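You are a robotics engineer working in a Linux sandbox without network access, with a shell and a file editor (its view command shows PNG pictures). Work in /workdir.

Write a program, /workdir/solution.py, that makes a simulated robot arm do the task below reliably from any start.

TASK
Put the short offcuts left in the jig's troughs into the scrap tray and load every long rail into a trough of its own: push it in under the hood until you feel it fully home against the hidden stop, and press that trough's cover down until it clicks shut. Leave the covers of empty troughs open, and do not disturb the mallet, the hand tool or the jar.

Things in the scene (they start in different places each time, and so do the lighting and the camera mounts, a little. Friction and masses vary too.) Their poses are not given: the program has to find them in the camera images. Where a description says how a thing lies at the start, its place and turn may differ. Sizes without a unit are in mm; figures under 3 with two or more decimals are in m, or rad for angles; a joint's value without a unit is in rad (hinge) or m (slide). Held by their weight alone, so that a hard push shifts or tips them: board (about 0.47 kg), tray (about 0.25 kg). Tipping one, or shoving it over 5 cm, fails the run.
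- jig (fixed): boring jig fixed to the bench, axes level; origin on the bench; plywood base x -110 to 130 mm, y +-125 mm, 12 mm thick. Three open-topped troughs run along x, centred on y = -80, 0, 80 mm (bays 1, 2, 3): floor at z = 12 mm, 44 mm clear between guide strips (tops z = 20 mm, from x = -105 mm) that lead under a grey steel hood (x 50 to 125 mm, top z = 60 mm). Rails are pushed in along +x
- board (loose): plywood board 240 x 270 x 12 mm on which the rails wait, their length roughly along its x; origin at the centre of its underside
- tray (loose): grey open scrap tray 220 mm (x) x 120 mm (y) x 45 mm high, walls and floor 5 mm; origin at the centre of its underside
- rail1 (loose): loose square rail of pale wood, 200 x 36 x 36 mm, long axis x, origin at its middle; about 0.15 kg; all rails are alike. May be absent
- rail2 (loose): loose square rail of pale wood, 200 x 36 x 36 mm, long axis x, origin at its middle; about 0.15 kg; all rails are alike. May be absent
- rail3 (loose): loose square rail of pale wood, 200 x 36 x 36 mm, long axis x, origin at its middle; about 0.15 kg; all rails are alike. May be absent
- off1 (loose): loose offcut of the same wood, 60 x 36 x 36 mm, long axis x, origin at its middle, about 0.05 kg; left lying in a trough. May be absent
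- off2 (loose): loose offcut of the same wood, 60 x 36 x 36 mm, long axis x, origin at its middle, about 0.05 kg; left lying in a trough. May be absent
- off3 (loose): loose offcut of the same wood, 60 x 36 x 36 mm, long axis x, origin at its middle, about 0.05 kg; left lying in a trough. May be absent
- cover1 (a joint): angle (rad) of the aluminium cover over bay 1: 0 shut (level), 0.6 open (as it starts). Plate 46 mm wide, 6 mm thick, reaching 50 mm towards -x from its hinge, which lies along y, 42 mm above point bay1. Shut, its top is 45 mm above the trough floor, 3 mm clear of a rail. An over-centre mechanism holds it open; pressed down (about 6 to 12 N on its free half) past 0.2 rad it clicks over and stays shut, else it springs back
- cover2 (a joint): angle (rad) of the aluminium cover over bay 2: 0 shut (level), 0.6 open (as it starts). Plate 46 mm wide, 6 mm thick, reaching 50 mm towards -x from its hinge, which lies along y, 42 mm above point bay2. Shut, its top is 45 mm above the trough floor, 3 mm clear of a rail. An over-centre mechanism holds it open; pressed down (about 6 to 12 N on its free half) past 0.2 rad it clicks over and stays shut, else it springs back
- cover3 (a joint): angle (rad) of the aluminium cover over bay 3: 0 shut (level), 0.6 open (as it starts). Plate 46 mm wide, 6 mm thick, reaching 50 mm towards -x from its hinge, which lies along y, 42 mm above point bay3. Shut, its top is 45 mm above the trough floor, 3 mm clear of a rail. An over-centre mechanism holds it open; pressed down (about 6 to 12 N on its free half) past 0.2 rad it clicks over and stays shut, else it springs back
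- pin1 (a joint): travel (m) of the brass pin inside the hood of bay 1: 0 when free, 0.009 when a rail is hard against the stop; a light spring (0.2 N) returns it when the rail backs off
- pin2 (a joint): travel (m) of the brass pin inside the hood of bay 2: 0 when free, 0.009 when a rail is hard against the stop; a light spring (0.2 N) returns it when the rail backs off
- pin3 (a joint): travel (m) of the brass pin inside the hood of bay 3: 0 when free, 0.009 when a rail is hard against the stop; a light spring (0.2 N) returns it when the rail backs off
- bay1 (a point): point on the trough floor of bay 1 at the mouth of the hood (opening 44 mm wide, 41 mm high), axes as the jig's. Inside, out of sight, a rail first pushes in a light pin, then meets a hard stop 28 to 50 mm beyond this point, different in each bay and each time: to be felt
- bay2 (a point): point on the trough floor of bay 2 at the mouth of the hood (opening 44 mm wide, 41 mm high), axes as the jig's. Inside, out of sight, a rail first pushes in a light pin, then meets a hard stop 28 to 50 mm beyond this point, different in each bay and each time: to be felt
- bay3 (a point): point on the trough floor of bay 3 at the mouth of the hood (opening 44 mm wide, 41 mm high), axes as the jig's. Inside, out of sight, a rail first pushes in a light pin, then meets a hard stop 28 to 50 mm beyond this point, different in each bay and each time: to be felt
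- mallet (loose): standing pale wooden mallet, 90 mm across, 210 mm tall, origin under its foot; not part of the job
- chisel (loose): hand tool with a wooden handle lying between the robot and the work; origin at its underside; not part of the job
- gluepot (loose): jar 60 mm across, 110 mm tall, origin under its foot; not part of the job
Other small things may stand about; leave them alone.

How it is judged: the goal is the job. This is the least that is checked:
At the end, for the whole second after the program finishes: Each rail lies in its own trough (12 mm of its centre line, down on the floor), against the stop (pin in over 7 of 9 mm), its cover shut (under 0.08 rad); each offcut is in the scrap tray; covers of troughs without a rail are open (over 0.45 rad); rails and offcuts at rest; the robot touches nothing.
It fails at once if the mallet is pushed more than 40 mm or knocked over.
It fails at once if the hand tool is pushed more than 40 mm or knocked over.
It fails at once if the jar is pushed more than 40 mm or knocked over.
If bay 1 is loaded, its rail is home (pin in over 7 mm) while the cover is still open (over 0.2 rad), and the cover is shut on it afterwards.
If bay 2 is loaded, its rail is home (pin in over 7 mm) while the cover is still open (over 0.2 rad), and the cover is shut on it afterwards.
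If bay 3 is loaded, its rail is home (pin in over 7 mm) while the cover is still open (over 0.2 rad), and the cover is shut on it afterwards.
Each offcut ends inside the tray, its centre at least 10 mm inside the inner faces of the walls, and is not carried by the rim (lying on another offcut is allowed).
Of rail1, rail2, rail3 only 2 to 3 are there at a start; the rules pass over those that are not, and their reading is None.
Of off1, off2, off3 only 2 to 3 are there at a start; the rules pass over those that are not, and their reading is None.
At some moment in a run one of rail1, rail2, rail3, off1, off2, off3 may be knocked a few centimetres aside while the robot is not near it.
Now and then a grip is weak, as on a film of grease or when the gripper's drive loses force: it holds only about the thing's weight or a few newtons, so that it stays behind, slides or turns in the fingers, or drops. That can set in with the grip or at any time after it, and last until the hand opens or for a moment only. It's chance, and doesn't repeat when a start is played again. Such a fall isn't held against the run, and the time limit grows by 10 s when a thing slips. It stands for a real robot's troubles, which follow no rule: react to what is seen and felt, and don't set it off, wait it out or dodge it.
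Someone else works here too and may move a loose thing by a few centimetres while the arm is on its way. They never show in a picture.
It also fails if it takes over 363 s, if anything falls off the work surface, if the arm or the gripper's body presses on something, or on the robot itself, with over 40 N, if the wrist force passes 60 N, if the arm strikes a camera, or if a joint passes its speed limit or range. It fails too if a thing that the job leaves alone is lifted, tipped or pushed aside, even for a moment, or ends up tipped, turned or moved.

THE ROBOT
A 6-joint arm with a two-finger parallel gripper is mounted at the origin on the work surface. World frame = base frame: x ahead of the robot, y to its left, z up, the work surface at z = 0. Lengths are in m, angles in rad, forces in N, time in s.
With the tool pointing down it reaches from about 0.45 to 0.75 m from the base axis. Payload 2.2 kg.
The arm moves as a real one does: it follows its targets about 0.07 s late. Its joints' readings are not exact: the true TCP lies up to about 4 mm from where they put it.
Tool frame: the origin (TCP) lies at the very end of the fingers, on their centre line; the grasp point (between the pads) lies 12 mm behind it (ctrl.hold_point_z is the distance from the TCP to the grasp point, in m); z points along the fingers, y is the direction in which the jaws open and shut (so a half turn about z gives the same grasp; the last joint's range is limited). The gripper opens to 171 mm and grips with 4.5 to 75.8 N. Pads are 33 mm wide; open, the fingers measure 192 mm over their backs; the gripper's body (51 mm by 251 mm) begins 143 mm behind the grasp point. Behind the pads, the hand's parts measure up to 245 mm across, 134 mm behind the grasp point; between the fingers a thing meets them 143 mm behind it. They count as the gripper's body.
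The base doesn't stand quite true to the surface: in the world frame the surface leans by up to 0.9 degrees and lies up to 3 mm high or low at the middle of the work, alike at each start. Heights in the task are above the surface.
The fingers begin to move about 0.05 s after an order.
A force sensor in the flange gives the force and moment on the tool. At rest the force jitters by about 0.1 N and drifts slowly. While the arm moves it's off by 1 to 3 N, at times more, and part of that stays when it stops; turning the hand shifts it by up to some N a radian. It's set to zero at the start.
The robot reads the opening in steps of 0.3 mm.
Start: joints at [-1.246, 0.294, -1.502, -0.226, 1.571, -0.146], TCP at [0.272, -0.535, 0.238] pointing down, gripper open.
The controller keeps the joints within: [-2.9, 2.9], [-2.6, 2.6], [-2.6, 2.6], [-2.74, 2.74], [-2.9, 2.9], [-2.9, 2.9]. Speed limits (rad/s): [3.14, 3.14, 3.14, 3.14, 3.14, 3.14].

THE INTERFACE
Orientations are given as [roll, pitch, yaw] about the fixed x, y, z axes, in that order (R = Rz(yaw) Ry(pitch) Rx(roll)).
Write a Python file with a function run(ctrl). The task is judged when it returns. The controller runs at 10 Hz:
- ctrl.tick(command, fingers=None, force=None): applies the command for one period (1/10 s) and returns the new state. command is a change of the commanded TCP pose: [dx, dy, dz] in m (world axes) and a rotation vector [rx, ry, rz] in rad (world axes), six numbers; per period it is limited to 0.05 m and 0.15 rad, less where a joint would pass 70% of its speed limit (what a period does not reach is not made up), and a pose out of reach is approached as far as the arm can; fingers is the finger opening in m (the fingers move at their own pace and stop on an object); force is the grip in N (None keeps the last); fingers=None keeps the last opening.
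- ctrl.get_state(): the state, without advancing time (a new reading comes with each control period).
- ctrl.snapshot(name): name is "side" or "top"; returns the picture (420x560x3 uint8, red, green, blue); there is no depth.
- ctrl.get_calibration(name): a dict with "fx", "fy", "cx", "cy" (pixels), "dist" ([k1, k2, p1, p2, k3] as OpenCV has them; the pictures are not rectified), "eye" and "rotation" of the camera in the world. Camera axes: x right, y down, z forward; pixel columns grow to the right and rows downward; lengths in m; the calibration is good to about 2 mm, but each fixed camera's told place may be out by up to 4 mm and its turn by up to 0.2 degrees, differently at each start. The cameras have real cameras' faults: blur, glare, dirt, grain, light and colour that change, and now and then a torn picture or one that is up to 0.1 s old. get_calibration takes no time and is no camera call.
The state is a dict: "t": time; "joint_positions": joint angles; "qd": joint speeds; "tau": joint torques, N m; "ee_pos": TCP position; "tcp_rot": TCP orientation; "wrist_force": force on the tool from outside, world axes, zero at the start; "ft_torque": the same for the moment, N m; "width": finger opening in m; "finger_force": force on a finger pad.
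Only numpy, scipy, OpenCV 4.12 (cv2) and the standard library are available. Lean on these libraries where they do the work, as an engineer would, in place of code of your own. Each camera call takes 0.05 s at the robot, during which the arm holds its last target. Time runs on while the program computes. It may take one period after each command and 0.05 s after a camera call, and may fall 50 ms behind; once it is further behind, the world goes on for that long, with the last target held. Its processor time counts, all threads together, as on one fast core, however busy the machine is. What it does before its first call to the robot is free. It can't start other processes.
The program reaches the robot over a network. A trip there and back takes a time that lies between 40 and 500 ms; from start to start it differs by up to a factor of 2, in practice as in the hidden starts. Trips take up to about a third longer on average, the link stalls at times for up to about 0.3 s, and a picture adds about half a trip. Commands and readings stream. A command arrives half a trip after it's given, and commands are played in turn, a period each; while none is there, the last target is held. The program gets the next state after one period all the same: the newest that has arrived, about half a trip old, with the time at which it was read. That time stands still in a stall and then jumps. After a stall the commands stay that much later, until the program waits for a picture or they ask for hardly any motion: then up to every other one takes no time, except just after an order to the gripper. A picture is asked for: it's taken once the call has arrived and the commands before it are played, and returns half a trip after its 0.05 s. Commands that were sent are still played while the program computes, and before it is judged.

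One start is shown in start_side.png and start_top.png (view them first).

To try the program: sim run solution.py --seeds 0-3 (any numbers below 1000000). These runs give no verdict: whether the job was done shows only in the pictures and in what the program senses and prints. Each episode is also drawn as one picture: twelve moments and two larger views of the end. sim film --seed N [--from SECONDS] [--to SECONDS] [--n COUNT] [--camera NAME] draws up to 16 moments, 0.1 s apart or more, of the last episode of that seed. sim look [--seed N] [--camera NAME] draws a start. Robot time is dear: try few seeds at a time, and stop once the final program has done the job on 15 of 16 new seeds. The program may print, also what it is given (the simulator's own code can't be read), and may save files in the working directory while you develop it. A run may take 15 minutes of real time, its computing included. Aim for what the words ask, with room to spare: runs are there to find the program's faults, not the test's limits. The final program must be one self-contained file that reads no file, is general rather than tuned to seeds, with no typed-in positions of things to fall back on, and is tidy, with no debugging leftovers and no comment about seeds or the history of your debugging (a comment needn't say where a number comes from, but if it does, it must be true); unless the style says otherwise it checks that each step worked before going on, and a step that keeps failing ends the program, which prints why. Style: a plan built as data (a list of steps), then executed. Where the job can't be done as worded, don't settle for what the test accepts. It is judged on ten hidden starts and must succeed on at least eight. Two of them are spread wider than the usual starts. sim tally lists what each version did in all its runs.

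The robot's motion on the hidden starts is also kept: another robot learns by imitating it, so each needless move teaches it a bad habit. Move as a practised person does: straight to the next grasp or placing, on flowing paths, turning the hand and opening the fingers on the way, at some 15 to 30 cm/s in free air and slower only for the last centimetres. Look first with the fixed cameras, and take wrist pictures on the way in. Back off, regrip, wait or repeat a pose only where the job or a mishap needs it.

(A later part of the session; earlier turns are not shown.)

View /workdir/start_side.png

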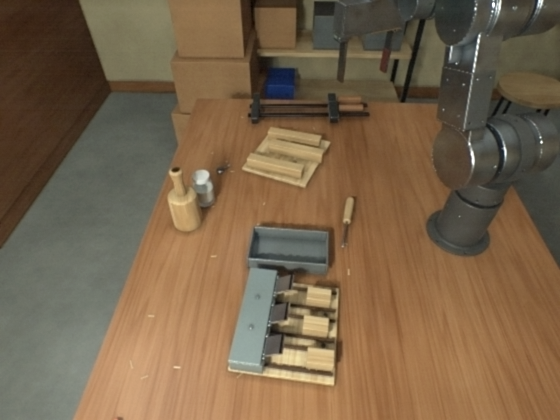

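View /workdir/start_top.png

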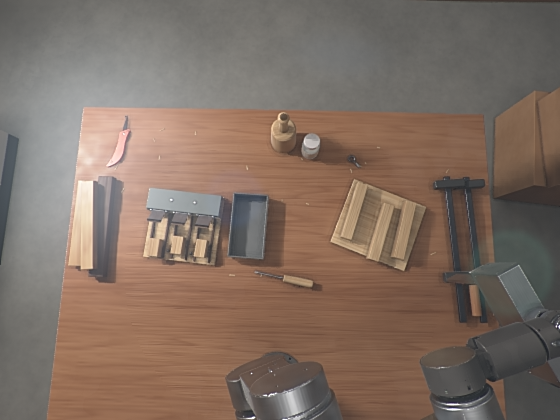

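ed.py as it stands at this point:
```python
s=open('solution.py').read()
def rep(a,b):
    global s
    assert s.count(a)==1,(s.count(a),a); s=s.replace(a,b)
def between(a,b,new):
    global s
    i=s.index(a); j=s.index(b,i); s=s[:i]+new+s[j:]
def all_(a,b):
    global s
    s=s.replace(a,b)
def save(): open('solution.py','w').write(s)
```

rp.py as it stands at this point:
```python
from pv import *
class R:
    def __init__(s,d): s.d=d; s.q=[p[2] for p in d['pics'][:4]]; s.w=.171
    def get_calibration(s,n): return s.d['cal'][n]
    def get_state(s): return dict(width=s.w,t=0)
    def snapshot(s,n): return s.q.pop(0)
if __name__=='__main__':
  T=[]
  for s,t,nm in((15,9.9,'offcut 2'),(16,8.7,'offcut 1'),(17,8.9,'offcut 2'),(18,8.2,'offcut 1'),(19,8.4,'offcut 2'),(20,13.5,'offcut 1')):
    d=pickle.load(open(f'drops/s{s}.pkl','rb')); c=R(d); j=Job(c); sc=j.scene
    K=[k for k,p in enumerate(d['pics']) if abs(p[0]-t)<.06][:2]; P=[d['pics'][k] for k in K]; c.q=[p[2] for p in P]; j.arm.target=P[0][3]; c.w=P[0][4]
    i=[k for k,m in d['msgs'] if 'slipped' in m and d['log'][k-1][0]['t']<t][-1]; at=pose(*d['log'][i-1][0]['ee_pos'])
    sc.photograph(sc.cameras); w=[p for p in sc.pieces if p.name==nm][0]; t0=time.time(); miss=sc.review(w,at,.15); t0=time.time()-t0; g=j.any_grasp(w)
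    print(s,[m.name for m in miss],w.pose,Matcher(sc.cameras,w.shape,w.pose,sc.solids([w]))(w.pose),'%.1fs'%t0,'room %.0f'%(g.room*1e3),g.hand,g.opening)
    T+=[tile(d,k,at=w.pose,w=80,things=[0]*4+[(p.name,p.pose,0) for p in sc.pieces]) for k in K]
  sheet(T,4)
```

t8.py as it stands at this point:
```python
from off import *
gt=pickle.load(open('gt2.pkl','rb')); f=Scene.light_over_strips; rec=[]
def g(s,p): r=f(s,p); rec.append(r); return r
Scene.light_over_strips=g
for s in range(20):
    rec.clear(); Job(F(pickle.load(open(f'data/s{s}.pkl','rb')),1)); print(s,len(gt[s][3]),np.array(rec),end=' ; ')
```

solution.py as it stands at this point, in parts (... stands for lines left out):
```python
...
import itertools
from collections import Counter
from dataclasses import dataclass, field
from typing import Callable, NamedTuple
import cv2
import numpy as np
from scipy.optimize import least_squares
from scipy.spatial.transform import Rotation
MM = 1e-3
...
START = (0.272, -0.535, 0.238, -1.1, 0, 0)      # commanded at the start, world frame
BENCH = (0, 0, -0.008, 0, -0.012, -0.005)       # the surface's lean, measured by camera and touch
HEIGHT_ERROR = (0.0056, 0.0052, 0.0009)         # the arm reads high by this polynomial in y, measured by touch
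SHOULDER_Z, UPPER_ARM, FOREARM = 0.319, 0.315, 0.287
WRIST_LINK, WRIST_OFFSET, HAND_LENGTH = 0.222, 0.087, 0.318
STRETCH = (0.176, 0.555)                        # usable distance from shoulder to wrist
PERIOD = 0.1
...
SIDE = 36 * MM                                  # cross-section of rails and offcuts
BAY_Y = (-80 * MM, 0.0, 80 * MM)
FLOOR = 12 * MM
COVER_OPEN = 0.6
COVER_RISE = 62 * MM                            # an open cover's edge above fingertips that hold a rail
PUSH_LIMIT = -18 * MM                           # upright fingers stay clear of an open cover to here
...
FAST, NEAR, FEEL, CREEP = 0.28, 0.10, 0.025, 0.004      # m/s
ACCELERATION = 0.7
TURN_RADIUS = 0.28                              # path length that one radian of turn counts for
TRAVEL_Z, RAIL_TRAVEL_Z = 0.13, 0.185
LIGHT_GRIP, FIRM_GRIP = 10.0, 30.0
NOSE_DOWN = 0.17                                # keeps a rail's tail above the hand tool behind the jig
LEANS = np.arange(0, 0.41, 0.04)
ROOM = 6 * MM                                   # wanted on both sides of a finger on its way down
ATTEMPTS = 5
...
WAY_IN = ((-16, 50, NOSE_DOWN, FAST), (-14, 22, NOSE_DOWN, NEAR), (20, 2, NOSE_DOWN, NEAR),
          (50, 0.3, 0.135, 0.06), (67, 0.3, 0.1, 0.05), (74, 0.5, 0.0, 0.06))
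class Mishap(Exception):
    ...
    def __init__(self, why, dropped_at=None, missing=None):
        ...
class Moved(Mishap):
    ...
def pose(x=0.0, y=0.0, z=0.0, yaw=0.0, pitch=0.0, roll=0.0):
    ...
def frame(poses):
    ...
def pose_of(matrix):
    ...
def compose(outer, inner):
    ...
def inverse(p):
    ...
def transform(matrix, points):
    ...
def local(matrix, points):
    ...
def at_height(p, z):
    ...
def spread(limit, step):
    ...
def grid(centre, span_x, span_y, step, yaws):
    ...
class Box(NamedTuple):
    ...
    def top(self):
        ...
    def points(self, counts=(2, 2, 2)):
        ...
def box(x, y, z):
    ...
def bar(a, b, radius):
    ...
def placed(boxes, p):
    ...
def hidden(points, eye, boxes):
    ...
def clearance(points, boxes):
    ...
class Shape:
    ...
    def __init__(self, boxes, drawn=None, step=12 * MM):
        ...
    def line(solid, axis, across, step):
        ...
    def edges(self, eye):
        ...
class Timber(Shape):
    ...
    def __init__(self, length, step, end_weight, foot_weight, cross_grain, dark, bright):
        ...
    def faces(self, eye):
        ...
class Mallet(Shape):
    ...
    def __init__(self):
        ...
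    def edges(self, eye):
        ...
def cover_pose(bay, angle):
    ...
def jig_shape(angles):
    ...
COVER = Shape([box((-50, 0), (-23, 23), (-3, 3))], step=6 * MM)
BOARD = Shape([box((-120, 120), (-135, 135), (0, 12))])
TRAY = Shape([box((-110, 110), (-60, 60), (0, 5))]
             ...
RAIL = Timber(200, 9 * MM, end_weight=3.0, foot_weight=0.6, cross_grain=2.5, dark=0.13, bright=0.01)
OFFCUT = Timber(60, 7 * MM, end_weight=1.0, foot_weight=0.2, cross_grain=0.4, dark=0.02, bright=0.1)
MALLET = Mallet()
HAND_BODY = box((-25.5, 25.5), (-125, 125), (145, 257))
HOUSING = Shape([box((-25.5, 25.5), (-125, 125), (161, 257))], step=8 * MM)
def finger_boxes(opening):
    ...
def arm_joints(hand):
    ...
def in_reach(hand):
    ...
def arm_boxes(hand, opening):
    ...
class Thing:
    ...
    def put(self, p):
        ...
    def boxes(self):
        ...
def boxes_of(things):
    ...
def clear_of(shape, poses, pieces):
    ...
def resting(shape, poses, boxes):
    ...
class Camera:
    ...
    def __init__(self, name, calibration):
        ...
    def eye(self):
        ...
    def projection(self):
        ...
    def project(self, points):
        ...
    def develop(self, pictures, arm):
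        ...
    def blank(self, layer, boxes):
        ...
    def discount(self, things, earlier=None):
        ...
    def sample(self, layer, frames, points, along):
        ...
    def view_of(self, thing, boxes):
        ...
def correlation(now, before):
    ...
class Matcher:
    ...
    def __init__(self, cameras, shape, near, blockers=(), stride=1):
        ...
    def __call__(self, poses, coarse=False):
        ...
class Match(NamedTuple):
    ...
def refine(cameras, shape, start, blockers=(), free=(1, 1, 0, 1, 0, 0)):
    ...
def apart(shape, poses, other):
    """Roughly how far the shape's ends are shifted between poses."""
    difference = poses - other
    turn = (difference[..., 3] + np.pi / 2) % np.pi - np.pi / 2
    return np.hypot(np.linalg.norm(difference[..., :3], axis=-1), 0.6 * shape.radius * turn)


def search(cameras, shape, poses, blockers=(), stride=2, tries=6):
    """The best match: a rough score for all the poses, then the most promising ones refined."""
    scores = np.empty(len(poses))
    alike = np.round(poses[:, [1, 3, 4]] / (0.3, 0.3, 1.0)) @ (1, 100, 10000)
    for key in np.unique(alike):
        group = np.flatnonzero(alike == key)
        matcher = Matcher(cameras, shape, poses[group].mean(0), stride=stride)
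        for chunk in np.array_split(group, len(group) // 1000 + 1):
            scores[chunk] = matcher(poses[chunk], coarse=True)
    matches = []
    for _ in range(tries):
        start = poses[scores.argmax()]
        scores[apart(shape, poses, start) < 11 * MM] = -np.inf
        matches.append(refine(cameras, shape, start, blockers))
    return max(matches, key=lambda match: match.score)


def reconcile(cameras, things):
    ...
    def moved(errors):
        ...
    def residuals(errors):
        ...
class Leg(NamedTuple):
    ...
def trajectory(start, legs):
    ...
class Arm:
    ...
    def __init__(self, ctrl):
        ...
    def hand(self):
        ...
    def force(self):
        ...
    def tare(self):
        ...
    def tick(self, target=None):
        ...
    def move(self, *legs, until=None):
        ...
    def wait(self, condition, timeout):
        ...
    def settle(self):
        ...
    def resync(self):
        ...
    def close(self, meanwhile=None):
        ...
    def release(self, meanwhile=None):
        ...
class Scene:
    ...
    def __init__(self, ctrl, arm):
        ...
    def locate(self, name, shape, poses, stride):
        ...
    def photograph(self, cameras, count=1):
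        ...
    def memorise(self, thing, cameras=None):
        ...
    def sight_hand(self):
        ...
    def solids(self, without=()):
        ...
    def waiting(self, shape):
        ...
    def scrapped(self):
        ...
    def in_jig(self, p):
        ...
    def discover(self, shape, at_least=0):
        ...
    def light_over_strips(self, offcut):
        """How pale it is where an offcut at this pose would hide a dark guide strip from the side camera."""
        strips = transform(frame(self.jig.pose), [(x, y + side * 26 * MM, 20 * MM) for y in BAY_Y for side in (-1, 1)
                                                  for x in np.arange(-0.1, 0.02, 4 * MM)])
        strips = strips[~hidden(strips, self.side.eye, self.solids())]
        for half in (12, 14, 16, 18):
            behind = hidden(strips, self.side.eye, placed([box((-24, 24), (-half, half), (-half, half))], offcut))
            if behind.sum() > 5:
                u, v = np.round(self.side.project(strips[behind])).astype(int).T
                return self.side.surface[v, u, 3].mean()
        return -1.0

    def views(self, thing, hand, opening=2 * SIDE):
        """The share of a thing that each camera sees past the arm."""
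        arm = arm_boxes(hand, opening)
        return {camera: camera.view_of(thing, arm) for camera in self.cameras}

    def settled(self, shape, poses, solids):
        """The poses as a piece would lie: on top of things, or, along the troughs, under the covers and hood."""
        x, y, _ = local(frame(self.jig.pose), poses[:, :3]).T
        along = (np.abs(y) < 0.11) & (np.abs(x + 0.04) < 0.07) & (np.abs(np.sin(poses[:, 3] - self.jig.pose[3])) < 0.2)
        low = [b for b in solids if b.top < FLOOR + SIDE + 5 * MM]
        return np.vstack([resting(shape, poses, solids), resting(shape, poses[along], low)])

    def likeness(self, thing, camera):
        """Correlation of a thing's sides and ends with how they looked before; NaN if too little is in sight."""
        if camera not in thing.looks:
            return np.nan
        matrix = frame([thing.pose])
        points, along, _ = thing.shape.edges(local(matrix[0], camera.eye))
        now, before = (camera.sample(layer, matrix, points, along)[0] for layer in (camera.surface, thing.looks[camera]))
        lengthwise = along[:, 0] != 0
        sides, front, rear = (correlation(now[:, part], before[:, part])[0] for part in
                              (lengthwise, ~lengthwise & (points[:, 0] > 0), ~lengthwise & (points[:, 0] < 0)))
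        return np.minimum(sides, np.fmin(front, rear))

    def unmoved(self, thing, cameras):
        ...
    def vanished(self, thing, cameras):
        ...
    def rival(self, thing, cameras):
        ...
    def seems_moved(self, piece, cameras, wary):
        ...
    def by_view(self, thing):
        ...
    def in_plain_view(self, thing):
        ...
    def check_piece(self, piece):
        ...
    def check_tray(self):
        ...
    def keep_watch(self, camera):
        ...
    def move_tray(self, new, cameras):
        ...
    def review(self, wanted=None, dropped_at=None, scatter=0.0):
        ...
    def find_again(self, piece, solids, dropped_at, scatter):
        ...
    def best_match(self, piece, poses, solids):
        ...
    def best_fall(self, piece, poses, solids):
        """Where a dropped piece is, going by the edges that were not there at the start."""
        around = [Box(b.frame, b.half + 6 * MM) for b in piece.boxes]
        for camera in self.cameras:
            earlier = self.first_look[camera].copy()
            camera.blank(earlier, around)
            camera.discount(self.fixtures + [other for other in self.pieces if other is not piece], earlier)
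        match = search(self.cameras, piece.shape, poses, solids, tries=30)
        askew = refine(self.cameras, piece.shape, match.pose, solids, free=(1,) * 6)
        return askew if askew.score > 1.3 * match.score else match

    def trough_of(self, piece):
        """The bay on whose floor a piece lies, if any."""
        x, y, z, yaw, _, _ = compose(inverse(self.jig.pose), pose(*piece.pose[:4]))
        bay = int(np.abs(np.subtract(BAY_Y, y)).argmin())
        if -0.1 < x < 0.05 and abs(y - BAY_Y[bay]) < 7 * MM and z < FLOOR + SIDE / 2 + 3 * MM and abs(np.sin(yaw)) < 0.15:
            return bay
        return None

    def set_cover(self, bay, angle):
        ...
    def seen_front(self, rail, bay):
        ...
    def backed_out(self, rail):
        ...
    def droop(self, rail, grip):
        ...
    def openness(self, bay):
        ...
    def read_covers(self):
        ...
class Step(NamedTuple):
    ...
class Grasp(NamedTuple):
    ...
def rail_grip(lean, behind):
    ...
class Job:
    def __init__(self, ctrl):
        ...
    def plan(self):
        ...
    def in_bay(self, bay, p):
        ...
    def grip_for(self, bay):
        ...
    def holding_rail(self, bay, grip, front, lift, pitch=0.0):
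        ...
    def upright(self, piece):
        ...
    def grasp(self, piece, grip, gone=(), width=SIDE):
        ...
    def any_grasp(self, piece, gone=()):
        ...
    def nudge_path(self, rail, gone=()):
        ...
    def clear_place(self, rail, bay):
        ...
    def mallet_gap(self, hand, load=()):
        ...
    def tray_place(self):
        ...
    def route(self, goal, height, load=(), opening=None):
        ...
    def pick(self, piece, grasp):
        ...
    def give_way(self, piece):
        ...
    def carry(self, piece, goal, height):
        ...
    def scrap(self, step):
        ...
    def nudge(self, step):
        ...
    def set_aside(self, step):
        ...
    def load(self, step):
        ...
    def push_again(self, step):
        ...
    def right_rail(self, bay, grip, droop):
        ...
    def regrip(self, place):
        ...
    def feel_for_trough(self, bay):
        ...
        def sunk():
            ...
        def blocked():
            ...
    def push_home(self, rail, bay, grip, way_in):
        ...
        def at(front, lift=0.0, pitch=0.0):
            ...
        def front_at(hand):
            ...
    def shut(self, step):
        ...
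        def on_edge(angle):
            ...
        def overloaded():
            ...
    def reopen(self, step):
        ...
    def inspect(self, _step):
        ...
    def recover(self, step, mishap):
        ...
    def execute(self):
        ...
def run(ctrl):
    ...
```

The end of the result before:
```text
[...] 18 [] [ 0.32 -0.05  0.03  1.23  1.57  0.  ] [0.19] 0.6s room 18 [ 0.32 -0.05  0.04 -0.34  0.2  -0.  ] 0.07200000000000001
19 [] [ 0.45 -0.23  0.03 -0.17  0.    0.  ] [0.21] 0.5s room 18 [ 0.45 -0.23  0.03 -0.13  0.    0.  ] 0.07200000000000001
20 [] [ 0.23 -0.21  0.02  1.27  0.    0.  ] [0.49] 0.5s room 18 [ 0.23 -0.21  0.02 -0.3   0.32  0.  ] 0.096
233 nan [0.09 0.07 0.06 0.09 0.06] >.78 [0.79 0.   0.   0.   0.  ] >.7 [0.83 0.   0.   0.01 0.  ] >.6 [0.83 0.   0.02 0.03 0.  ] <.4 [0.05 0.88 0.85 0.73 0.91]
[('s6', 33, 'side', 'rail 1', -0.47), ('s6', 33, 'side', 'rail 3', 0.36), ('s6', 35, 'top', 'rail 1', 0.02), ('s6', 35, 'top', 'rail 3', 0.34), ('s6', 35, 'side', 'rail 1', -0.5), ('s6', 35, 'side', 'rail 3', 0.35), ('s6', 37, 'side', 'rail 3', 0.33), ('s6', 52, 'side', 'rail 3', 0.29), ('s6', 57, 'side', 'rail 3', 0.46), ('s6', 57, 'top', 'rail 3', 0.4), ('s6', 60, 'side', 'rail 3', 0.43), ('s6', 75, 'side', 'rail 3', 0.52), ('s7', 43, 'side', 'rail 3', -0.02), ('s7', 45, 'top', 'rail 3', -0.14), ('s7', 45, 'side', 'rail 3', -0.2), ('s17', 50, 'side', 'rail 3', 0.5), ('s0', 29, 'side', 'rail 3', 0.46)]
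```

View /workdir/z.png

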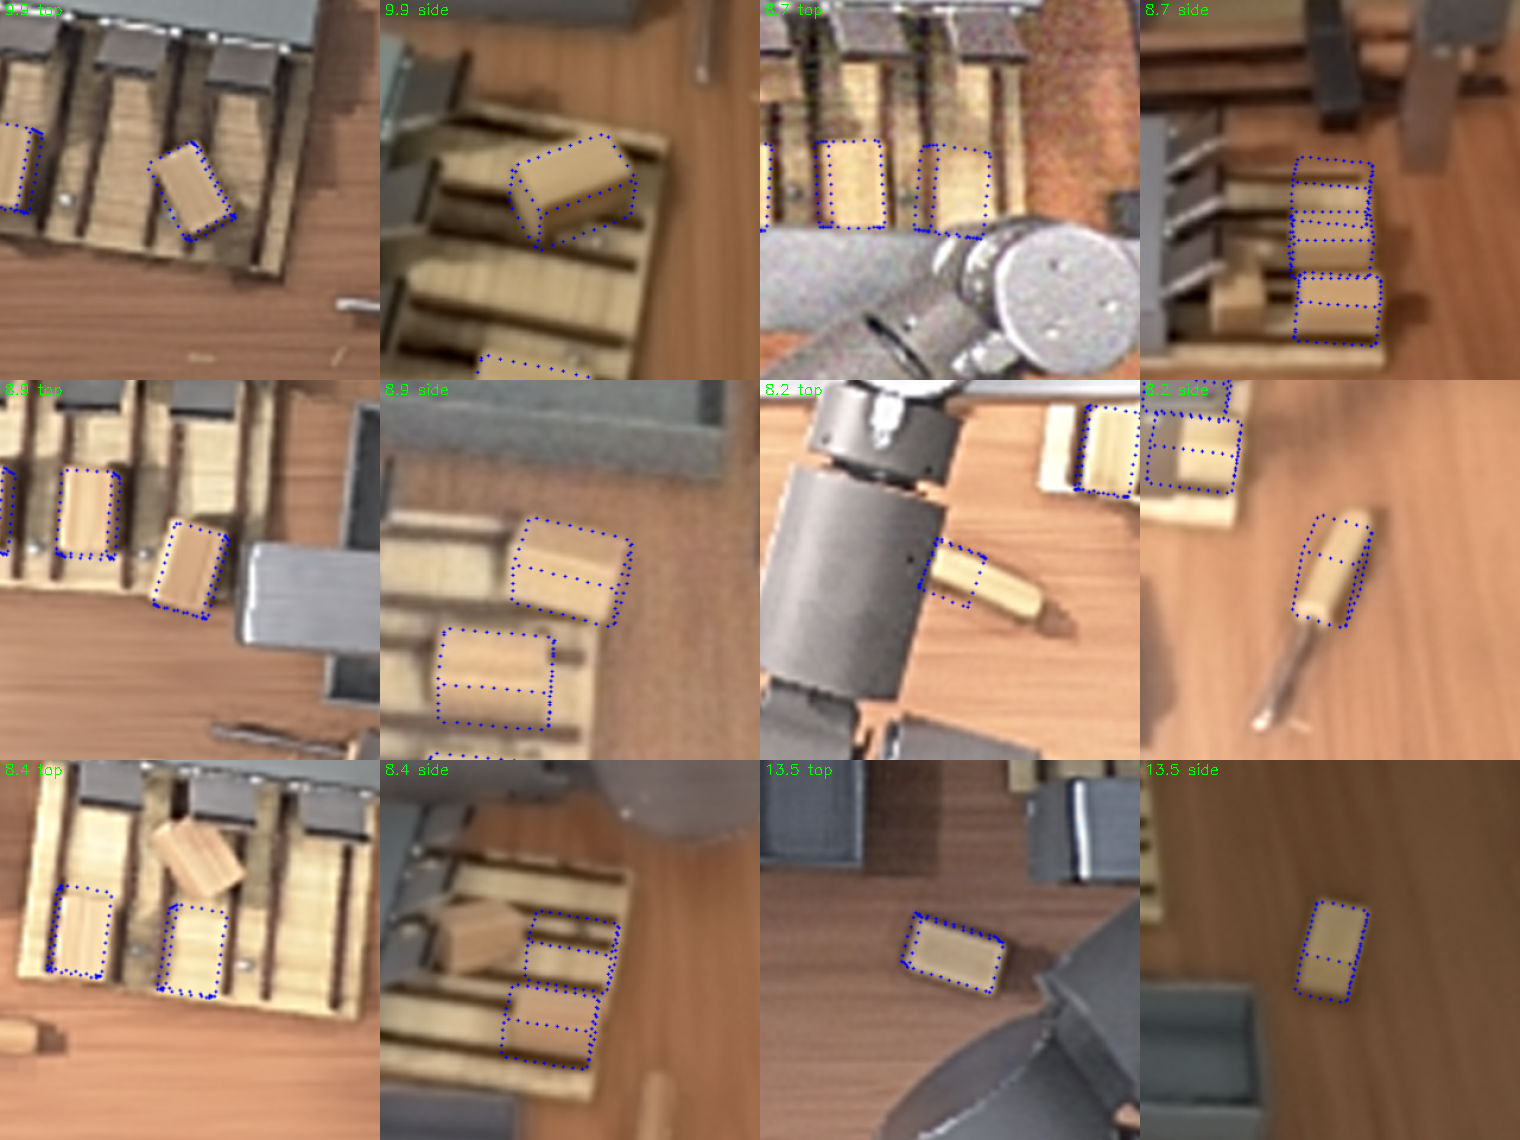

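```bash
cd /workdir; python3 - <<'E'
from ed import *
between('    def settled(','    def likeness','''    def settled(self, shape, poses, solids):
        """The poses as a piece would lie: on top of things, or, on the jig, under its covers and hood."""
        x, y, _ = local(frame(self.jig.pose), poses[:, :3]).T
        on_jig = (np.abs(y) < 0.13) & (np.abs(x + 0.04) < 0.07)
        low = [b for b in solids if b.top < FLOOR + SIDE + 5 * MM]
        return np.vstack([resting(shape, poses, solids), resting(shape, poses[on_jig], low)])

''')
rep("stride=2, tries=6):","stride=2, tries=6, credible=lambda p: True):")
rep("    return max(matches, key=lambda match: match.score)","""    matches.sort(key=lambda match: -match.score)
    return next((match for match in matches if credible(match.pose)), Match(-np.inf, poses[0]))""")
rep('''        match = search(self.cameras, piece.shape, poses, solids, tries=30)
''','''
        def credible(p):
            found = Thing(piece.name, piece.shape, p, looks=self.first_look)
            if piece.shape is OFFCUT and self.trough_of(found, play=2) is not None and self.light_over_strips(p) < 0:
                return False
            return apart(piece.shape, p, piece.pose) < 0.02 or not any(self.likeness(found, c) > 0.8 for c in self.cameras)

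        match = search(self.cameras, piece.shape, poses, solids, tries=30, credible=credible)
''')
rep("askew.score > 1.3 * match.score else","askew.score > 1.25 * match.score > 0 else")
rep("def trough_of(self, piece):","def trough_of(self, piece, play=1):")
rep('''        if -0.1 < x < 0.05 and abs(y - BAY_Y[bay]) < 7 * MM and z < FLOOR + SIDE / 2 + 3 * MM and abs(np.sin(yaw)) < 0.15:
            return bay
        return None
''','''        lined_up = abs(y - BAY_Y[bay]) < play * 7 * MM and abs(np.sin(yaw)) < play * 0.17
        return bay if lined_up and -0.11 < x < 0.05 and z < FLOOR + SIDE / 2 + play * 3 * MM else None
''')
rep("hidden(strips, self.side.eye, self.solids())","hidden(strips, self.side.eye, self.jig.boxes)")
save()
E
python3 rp.py;python3 t8.py
```

View /workdir/z.png

```text
15 [] [0.46 0.17 0.04 0.51 0.   0.  ] [0.36] 0.6s room 18 [0.46 0.17 0.03 0.51 0.   0.  ] 0.07200000000000001
16 [] [ 0.37 -0.45  0.03 -0.18  0.    0.  ] [0.13] 0.7s room 11 [ 0.37 -0.45  0.03 -0.18  0.    0.  ] 0.060000000000000005
17 [] [ 0.48  0.13  0.03 -0.24  0.    0.  ] [0.28] 0.7s room 15 [ 0.48  0.13  0.03 -0.24  0.    0.  ] 0.066
18 [] [ 0.39 -0.31  0.02 -0.11  0.06  0.14] [0.18] 0.8s room 13 [ 0.39 -0.31  0.03 -0.11  0.08  0.  ] 0.063
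19 [] [ 0.46 -0.14  0.07 -0.1   0.    0.  ] [0.18] 0.6s room 18 [ 0.46 -0.14  0.06 -0.1   0.    0.  ] 0.07200000000000001
20 [] [ 0.23 -0.21  0.02  1.27  0.    0.  ] [0.49] 0.7s room 18 [ 0.23 -0.21  0.02 -0.3   0.32  0.  ] 0.096
0 3 [0.86 0.72 0.85] ; 1 2 [ 1.    0.93 -1.08] ; 2 2 [ 0.93  0.95 -1.53] ; 3 2 [ 1.    1.   -0.74] ; 4 2 [ 0.79  0.62 -1.08] ; 5 2 [ 1.    0.95 -1.01] ; 6 3 [0.9  0.9  0.91] ; 7 3 [1.   0.91 0.74] ; 8 2 [ 1.    0.98 -1.5 ] ; 9 2 [ 1.    0.95 -0.86] ; 10 3 [0.99 0.98 0.96] ; 11 2 [0.99 1.  ] ; 12 3 [1.   0.94 1.  ] ; 13 2 [ 1.    1.   -0.81] ; 14 3 [1.   0.97 0.99] ; 15 3 [ 0.87  0.75 -1.62] ; 16 3 [1.   1.   0.99] ; 17 3 [0.89 0.8  1.  ] ; 18 3 [1.   0.75 0.87] ; 19 2 [ 1.    0.83 -1.13] ;
```

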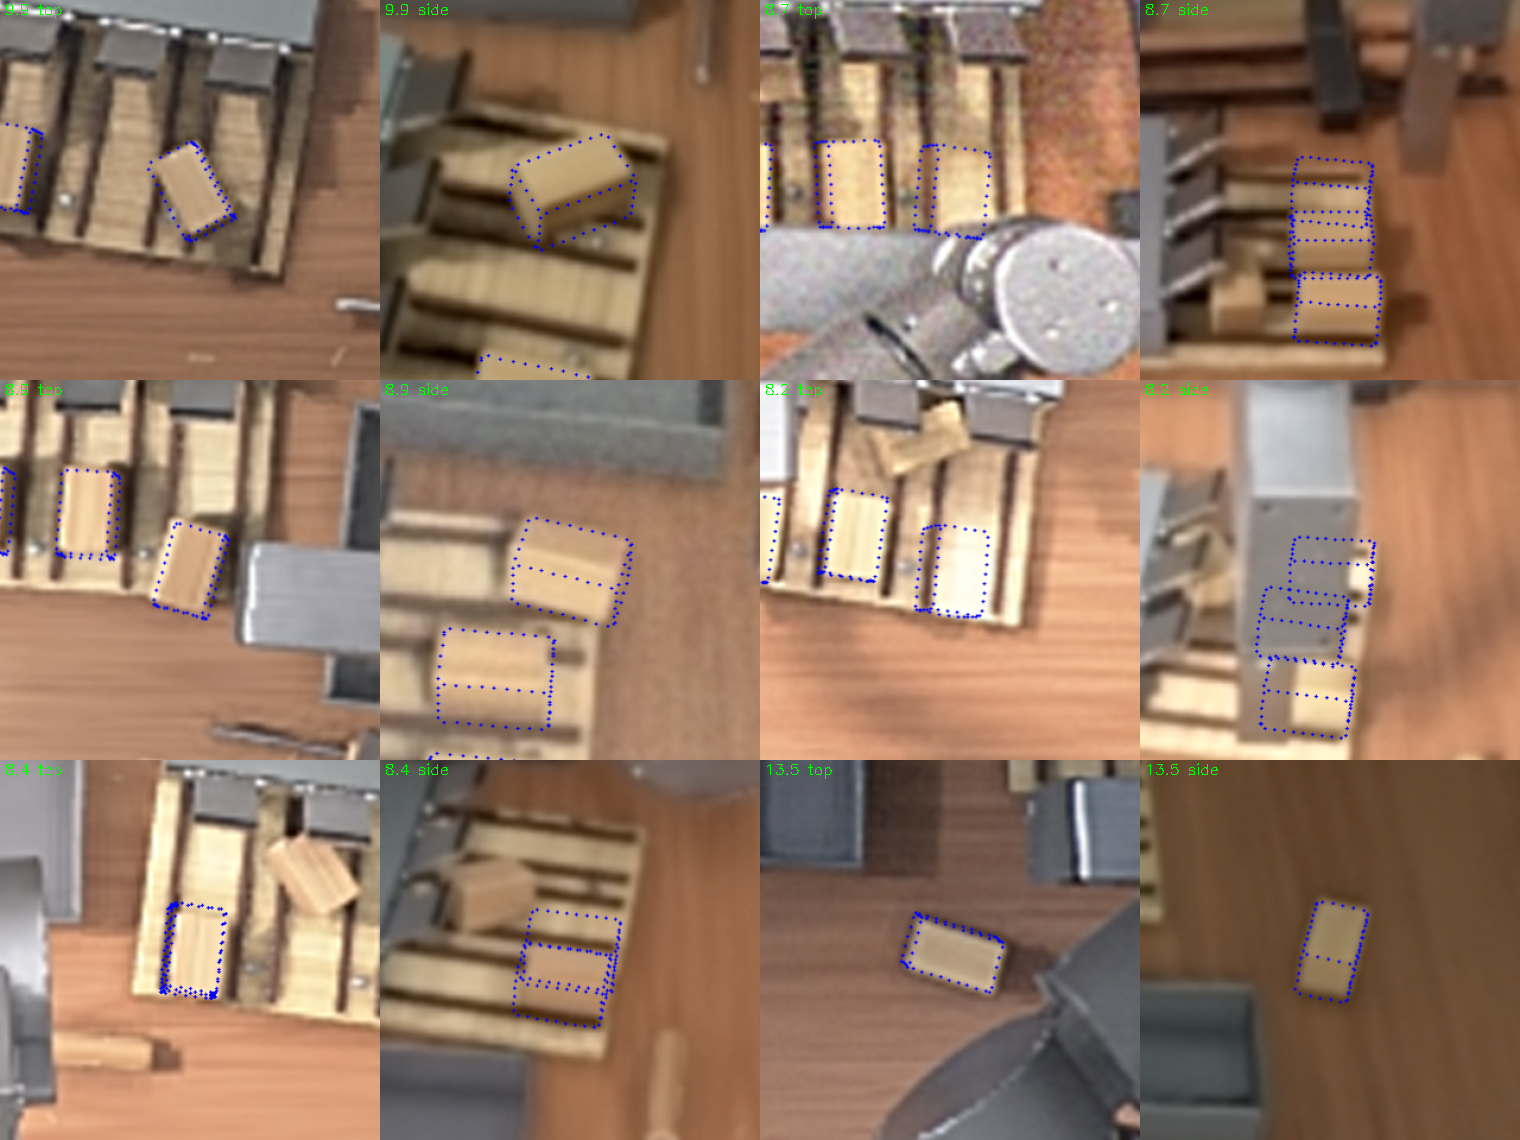

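```bash
cd /workdir; cat > t13.py <<'E'
from rp import *; from multiprocessing import Pool
def one(a):
    s,t,nm=a; o=''
    for W in((1,.2,.4,.02,.0),(1.5,.5,1,.05,.01),(2,.6,1.5,.05,.0),(1,.6,.5,.0,.0)):
        T=Timber(60,7*MM,*W); d=pickle.load(open(f'drops/s{s}.pkl','rb')); c=R(d); OFFCUT.__dict__.update(O0); j=Job(c); sc=j.scene; OFFCUT.__dict__.update(T.__dict__)
        K=[k for k,p in enumerate(d['pics']) if abs(p[0]-t)<.06][:2]; P=[d['pics'][k] for k in K]; c.q=[p[2] for p in P]; j.arm.target=P[0][3]; c.w=P[0][4]
        i=[k for k,m in d['msgs'] if 'slipped' in m and d['log'][k-1][0]['t']<t][-1]; at=pose(*d['log'][i-1][0]['ee_pos'])
        sc.photograph(sc.cameras); w=[p for p in sc.pieces if p.name==nm][0]; so=sc.solids([w])
        m=sc.best_fall(w,sc.settled(OFFCUT,np.vstack([grid(x,.15,.15,.007,spread(1.57,.23)) for x in(at,w.pose)]),so),so)
        m2=sc.best_fall(w,sc.settled(OFFCUT,grid(sc.in_jig(pose(-.012)),.02,.1,.005,spread(1.57,.15)),so),so)
        o+='%d %s '%(s,W)+' | '.join('%.2f %s'%(x.score,compose(inverse(sc.jig.pose),x.pose)*[100,100,100,1,1,1]) for x in(m,m2))+'\n'
    return o
O0=dict(OFFCUT.__dict__)
print(*Pool(4).map(one,((15,9.9,'offcut 2'),(16,8.7,'offcut 1'),(17,8.9,'offcut 2'),(18,8.2,'offcut 1'),(19,8.4,'offcut 2'))))
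E
python3 t13.py
```

```text
15 (1, 0.2, 0.4, 0.02, 0.0) 0.28 [-5.95 -5.76  3.8   0.65  0.    0.  ] | 0.07 [-2.   -1.02  3.8  -0.01  0.    0.  ]
15 (1.5, 0.5, 1, 0.05, 0.01) 0.31 [-5.98 -5.76  3.8   0.65  0.    0.  ] | 0.05 [-1.94 -0.89  4.02  0.01 -0.07 -0.06]
15 (2, 0.6, 1.5, 0.05, 0.0) 0.34 [-5.98 -5.76  3.8   0.65  0.    0.  ] | 0.03 [-1.97 -1.04  3.77 -0.   -0.04 -0.06]
15 (1, 0.6, 0.5, 0.0, 0.0) 0.28 [-5.98 -5.76  3.8   0.65  0.    0.  ] | 0.08 [-0.56 -1.08  2.6   0.37 -0.13  0.14]
 16 (1, 0.2, 0.4, 0.02, 0.0) 0.13 [ 8.67 23.52  2.3  -0.1   0.    0.  ] | 0.14 [ 0.2   7.02  3.71 -1.47 -0.27  0.  ]
16 (1.5, 0.5, 1, 0.05, 0.01) 0.16 [ 8.7  23.52  2.3  -0.11  0.    0.  ] | 0.07 [-1.77 -6.7   3.8  -0.03  0.    0.  ]
16 (2, 0.6, 1.5, 0.05, 0.0) 0.19 [ 8.74 23.6   2.3  -0.08  0.    0.  ] | 0.05 [-1.79 -6.73  3.8  -0.04  0.    0.  ]
16 (1, 0.6, 0.5, 0.0, 0.0) 0.12 [ 8.67 23.52  2.3  -0.1   0.    0.  ] | 0.16 [ 0.2   7.    3.71 -1.47 -0.27  0.  ]
 17 (1, 0.2, 0.4, 0.02, 0.0) 0.25 [-9.01 -7.08  3.9  -0.19 -0.06  0.41] | 0.14 [-1.79 -8.33  2.9   0.03 -0.03  0.15]
17 (1.5, 0.5, 1, 0.05, 0.01) 0.25 [-9.02 -7.43  3.   -0.23  0.    0.  ] | 0.15 [-1.81 -8.45  3.8  -0.01  0.    0.  ]
17 (2, 0.6, 1.5, 0.05, 0.0) 0.29 [-9.   -7.41  3.   -0.23  0.    0.  ] | 0.18 [-1.84 -8.45  3.8  -0.03  0.    0.  ]
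17 (1, 0.6, 0.5, 0.0, 0.0) 0.21 [-9.1  -7.33  3.8  -0.25  0.    0.  ] | 0.14 [-1.77 -8.34  2.9   0.03 -0.03  0.14]
 18 (1, 0.2, 0.4, 0.02, 0.0) 0.10 [-7.87 -7.16  3.    0.04  0.    0.  ] | 0.03 [-2.61  9.18  3.71  1.17 -0.27  0.  ]
18 (1.5, 0.5, 1, 0.05, 0.01) 0.10 [-11.53 -17.52   1.8   -1.42   0.     0.  ] | 0.05 [ 1.09  7.96  3.56  0.45 -0.2   0.  ]
18 (2, 0.6, 1.5, 0.05, 0.0) 0.12 [-11.62 -17.61   1.8   -1.4    0.     0.  ] | 0.09 [-2.19 10.56 11.97  1.06 -0.18  0.22]
18 (1, 0.6, 0.5, 0.0, 0.0) 0.09 [-11.62 -17.58   1.8   -1.4    0.     0.  ] | 0.05 [-3.6  -2.95  6.55  0.04 -0.06 -0.16]
 19 (1, 0.2, 0.4, 0.02, 0.0) 0.10 [-8.22  8.82  6.6   0.02  0.    0.  ] | 0.14 [-0.6   1.28  3.56  0.77 -0.2  -0.  ]
19 (1.5, 0.5, 1, 0.05, 0.01) 0.10 [-8.21  8.6   6.55  0.   -0.02 -0.09] | 0.16 [-0.6   1.28  3.56  0.77 -0.2  -0.  ]
19 (2, 0.6, 1.5, 0.05, 0.0) 0.04 [-11.52  26.61   1.6    1.48  -0.5    0.22] | 0.16 [-0.64  1.35  3.56  0.76 -0.2  -0.  ]
19 (1, 0.6, 0.5, 0.0, 0.0) 0.11 [-8.22  8.61  6.7   0.02 -0.03 -0.14] | 0.14 [-0.58  1.26  3.56  0.77 -0.2  -0.  ]
```

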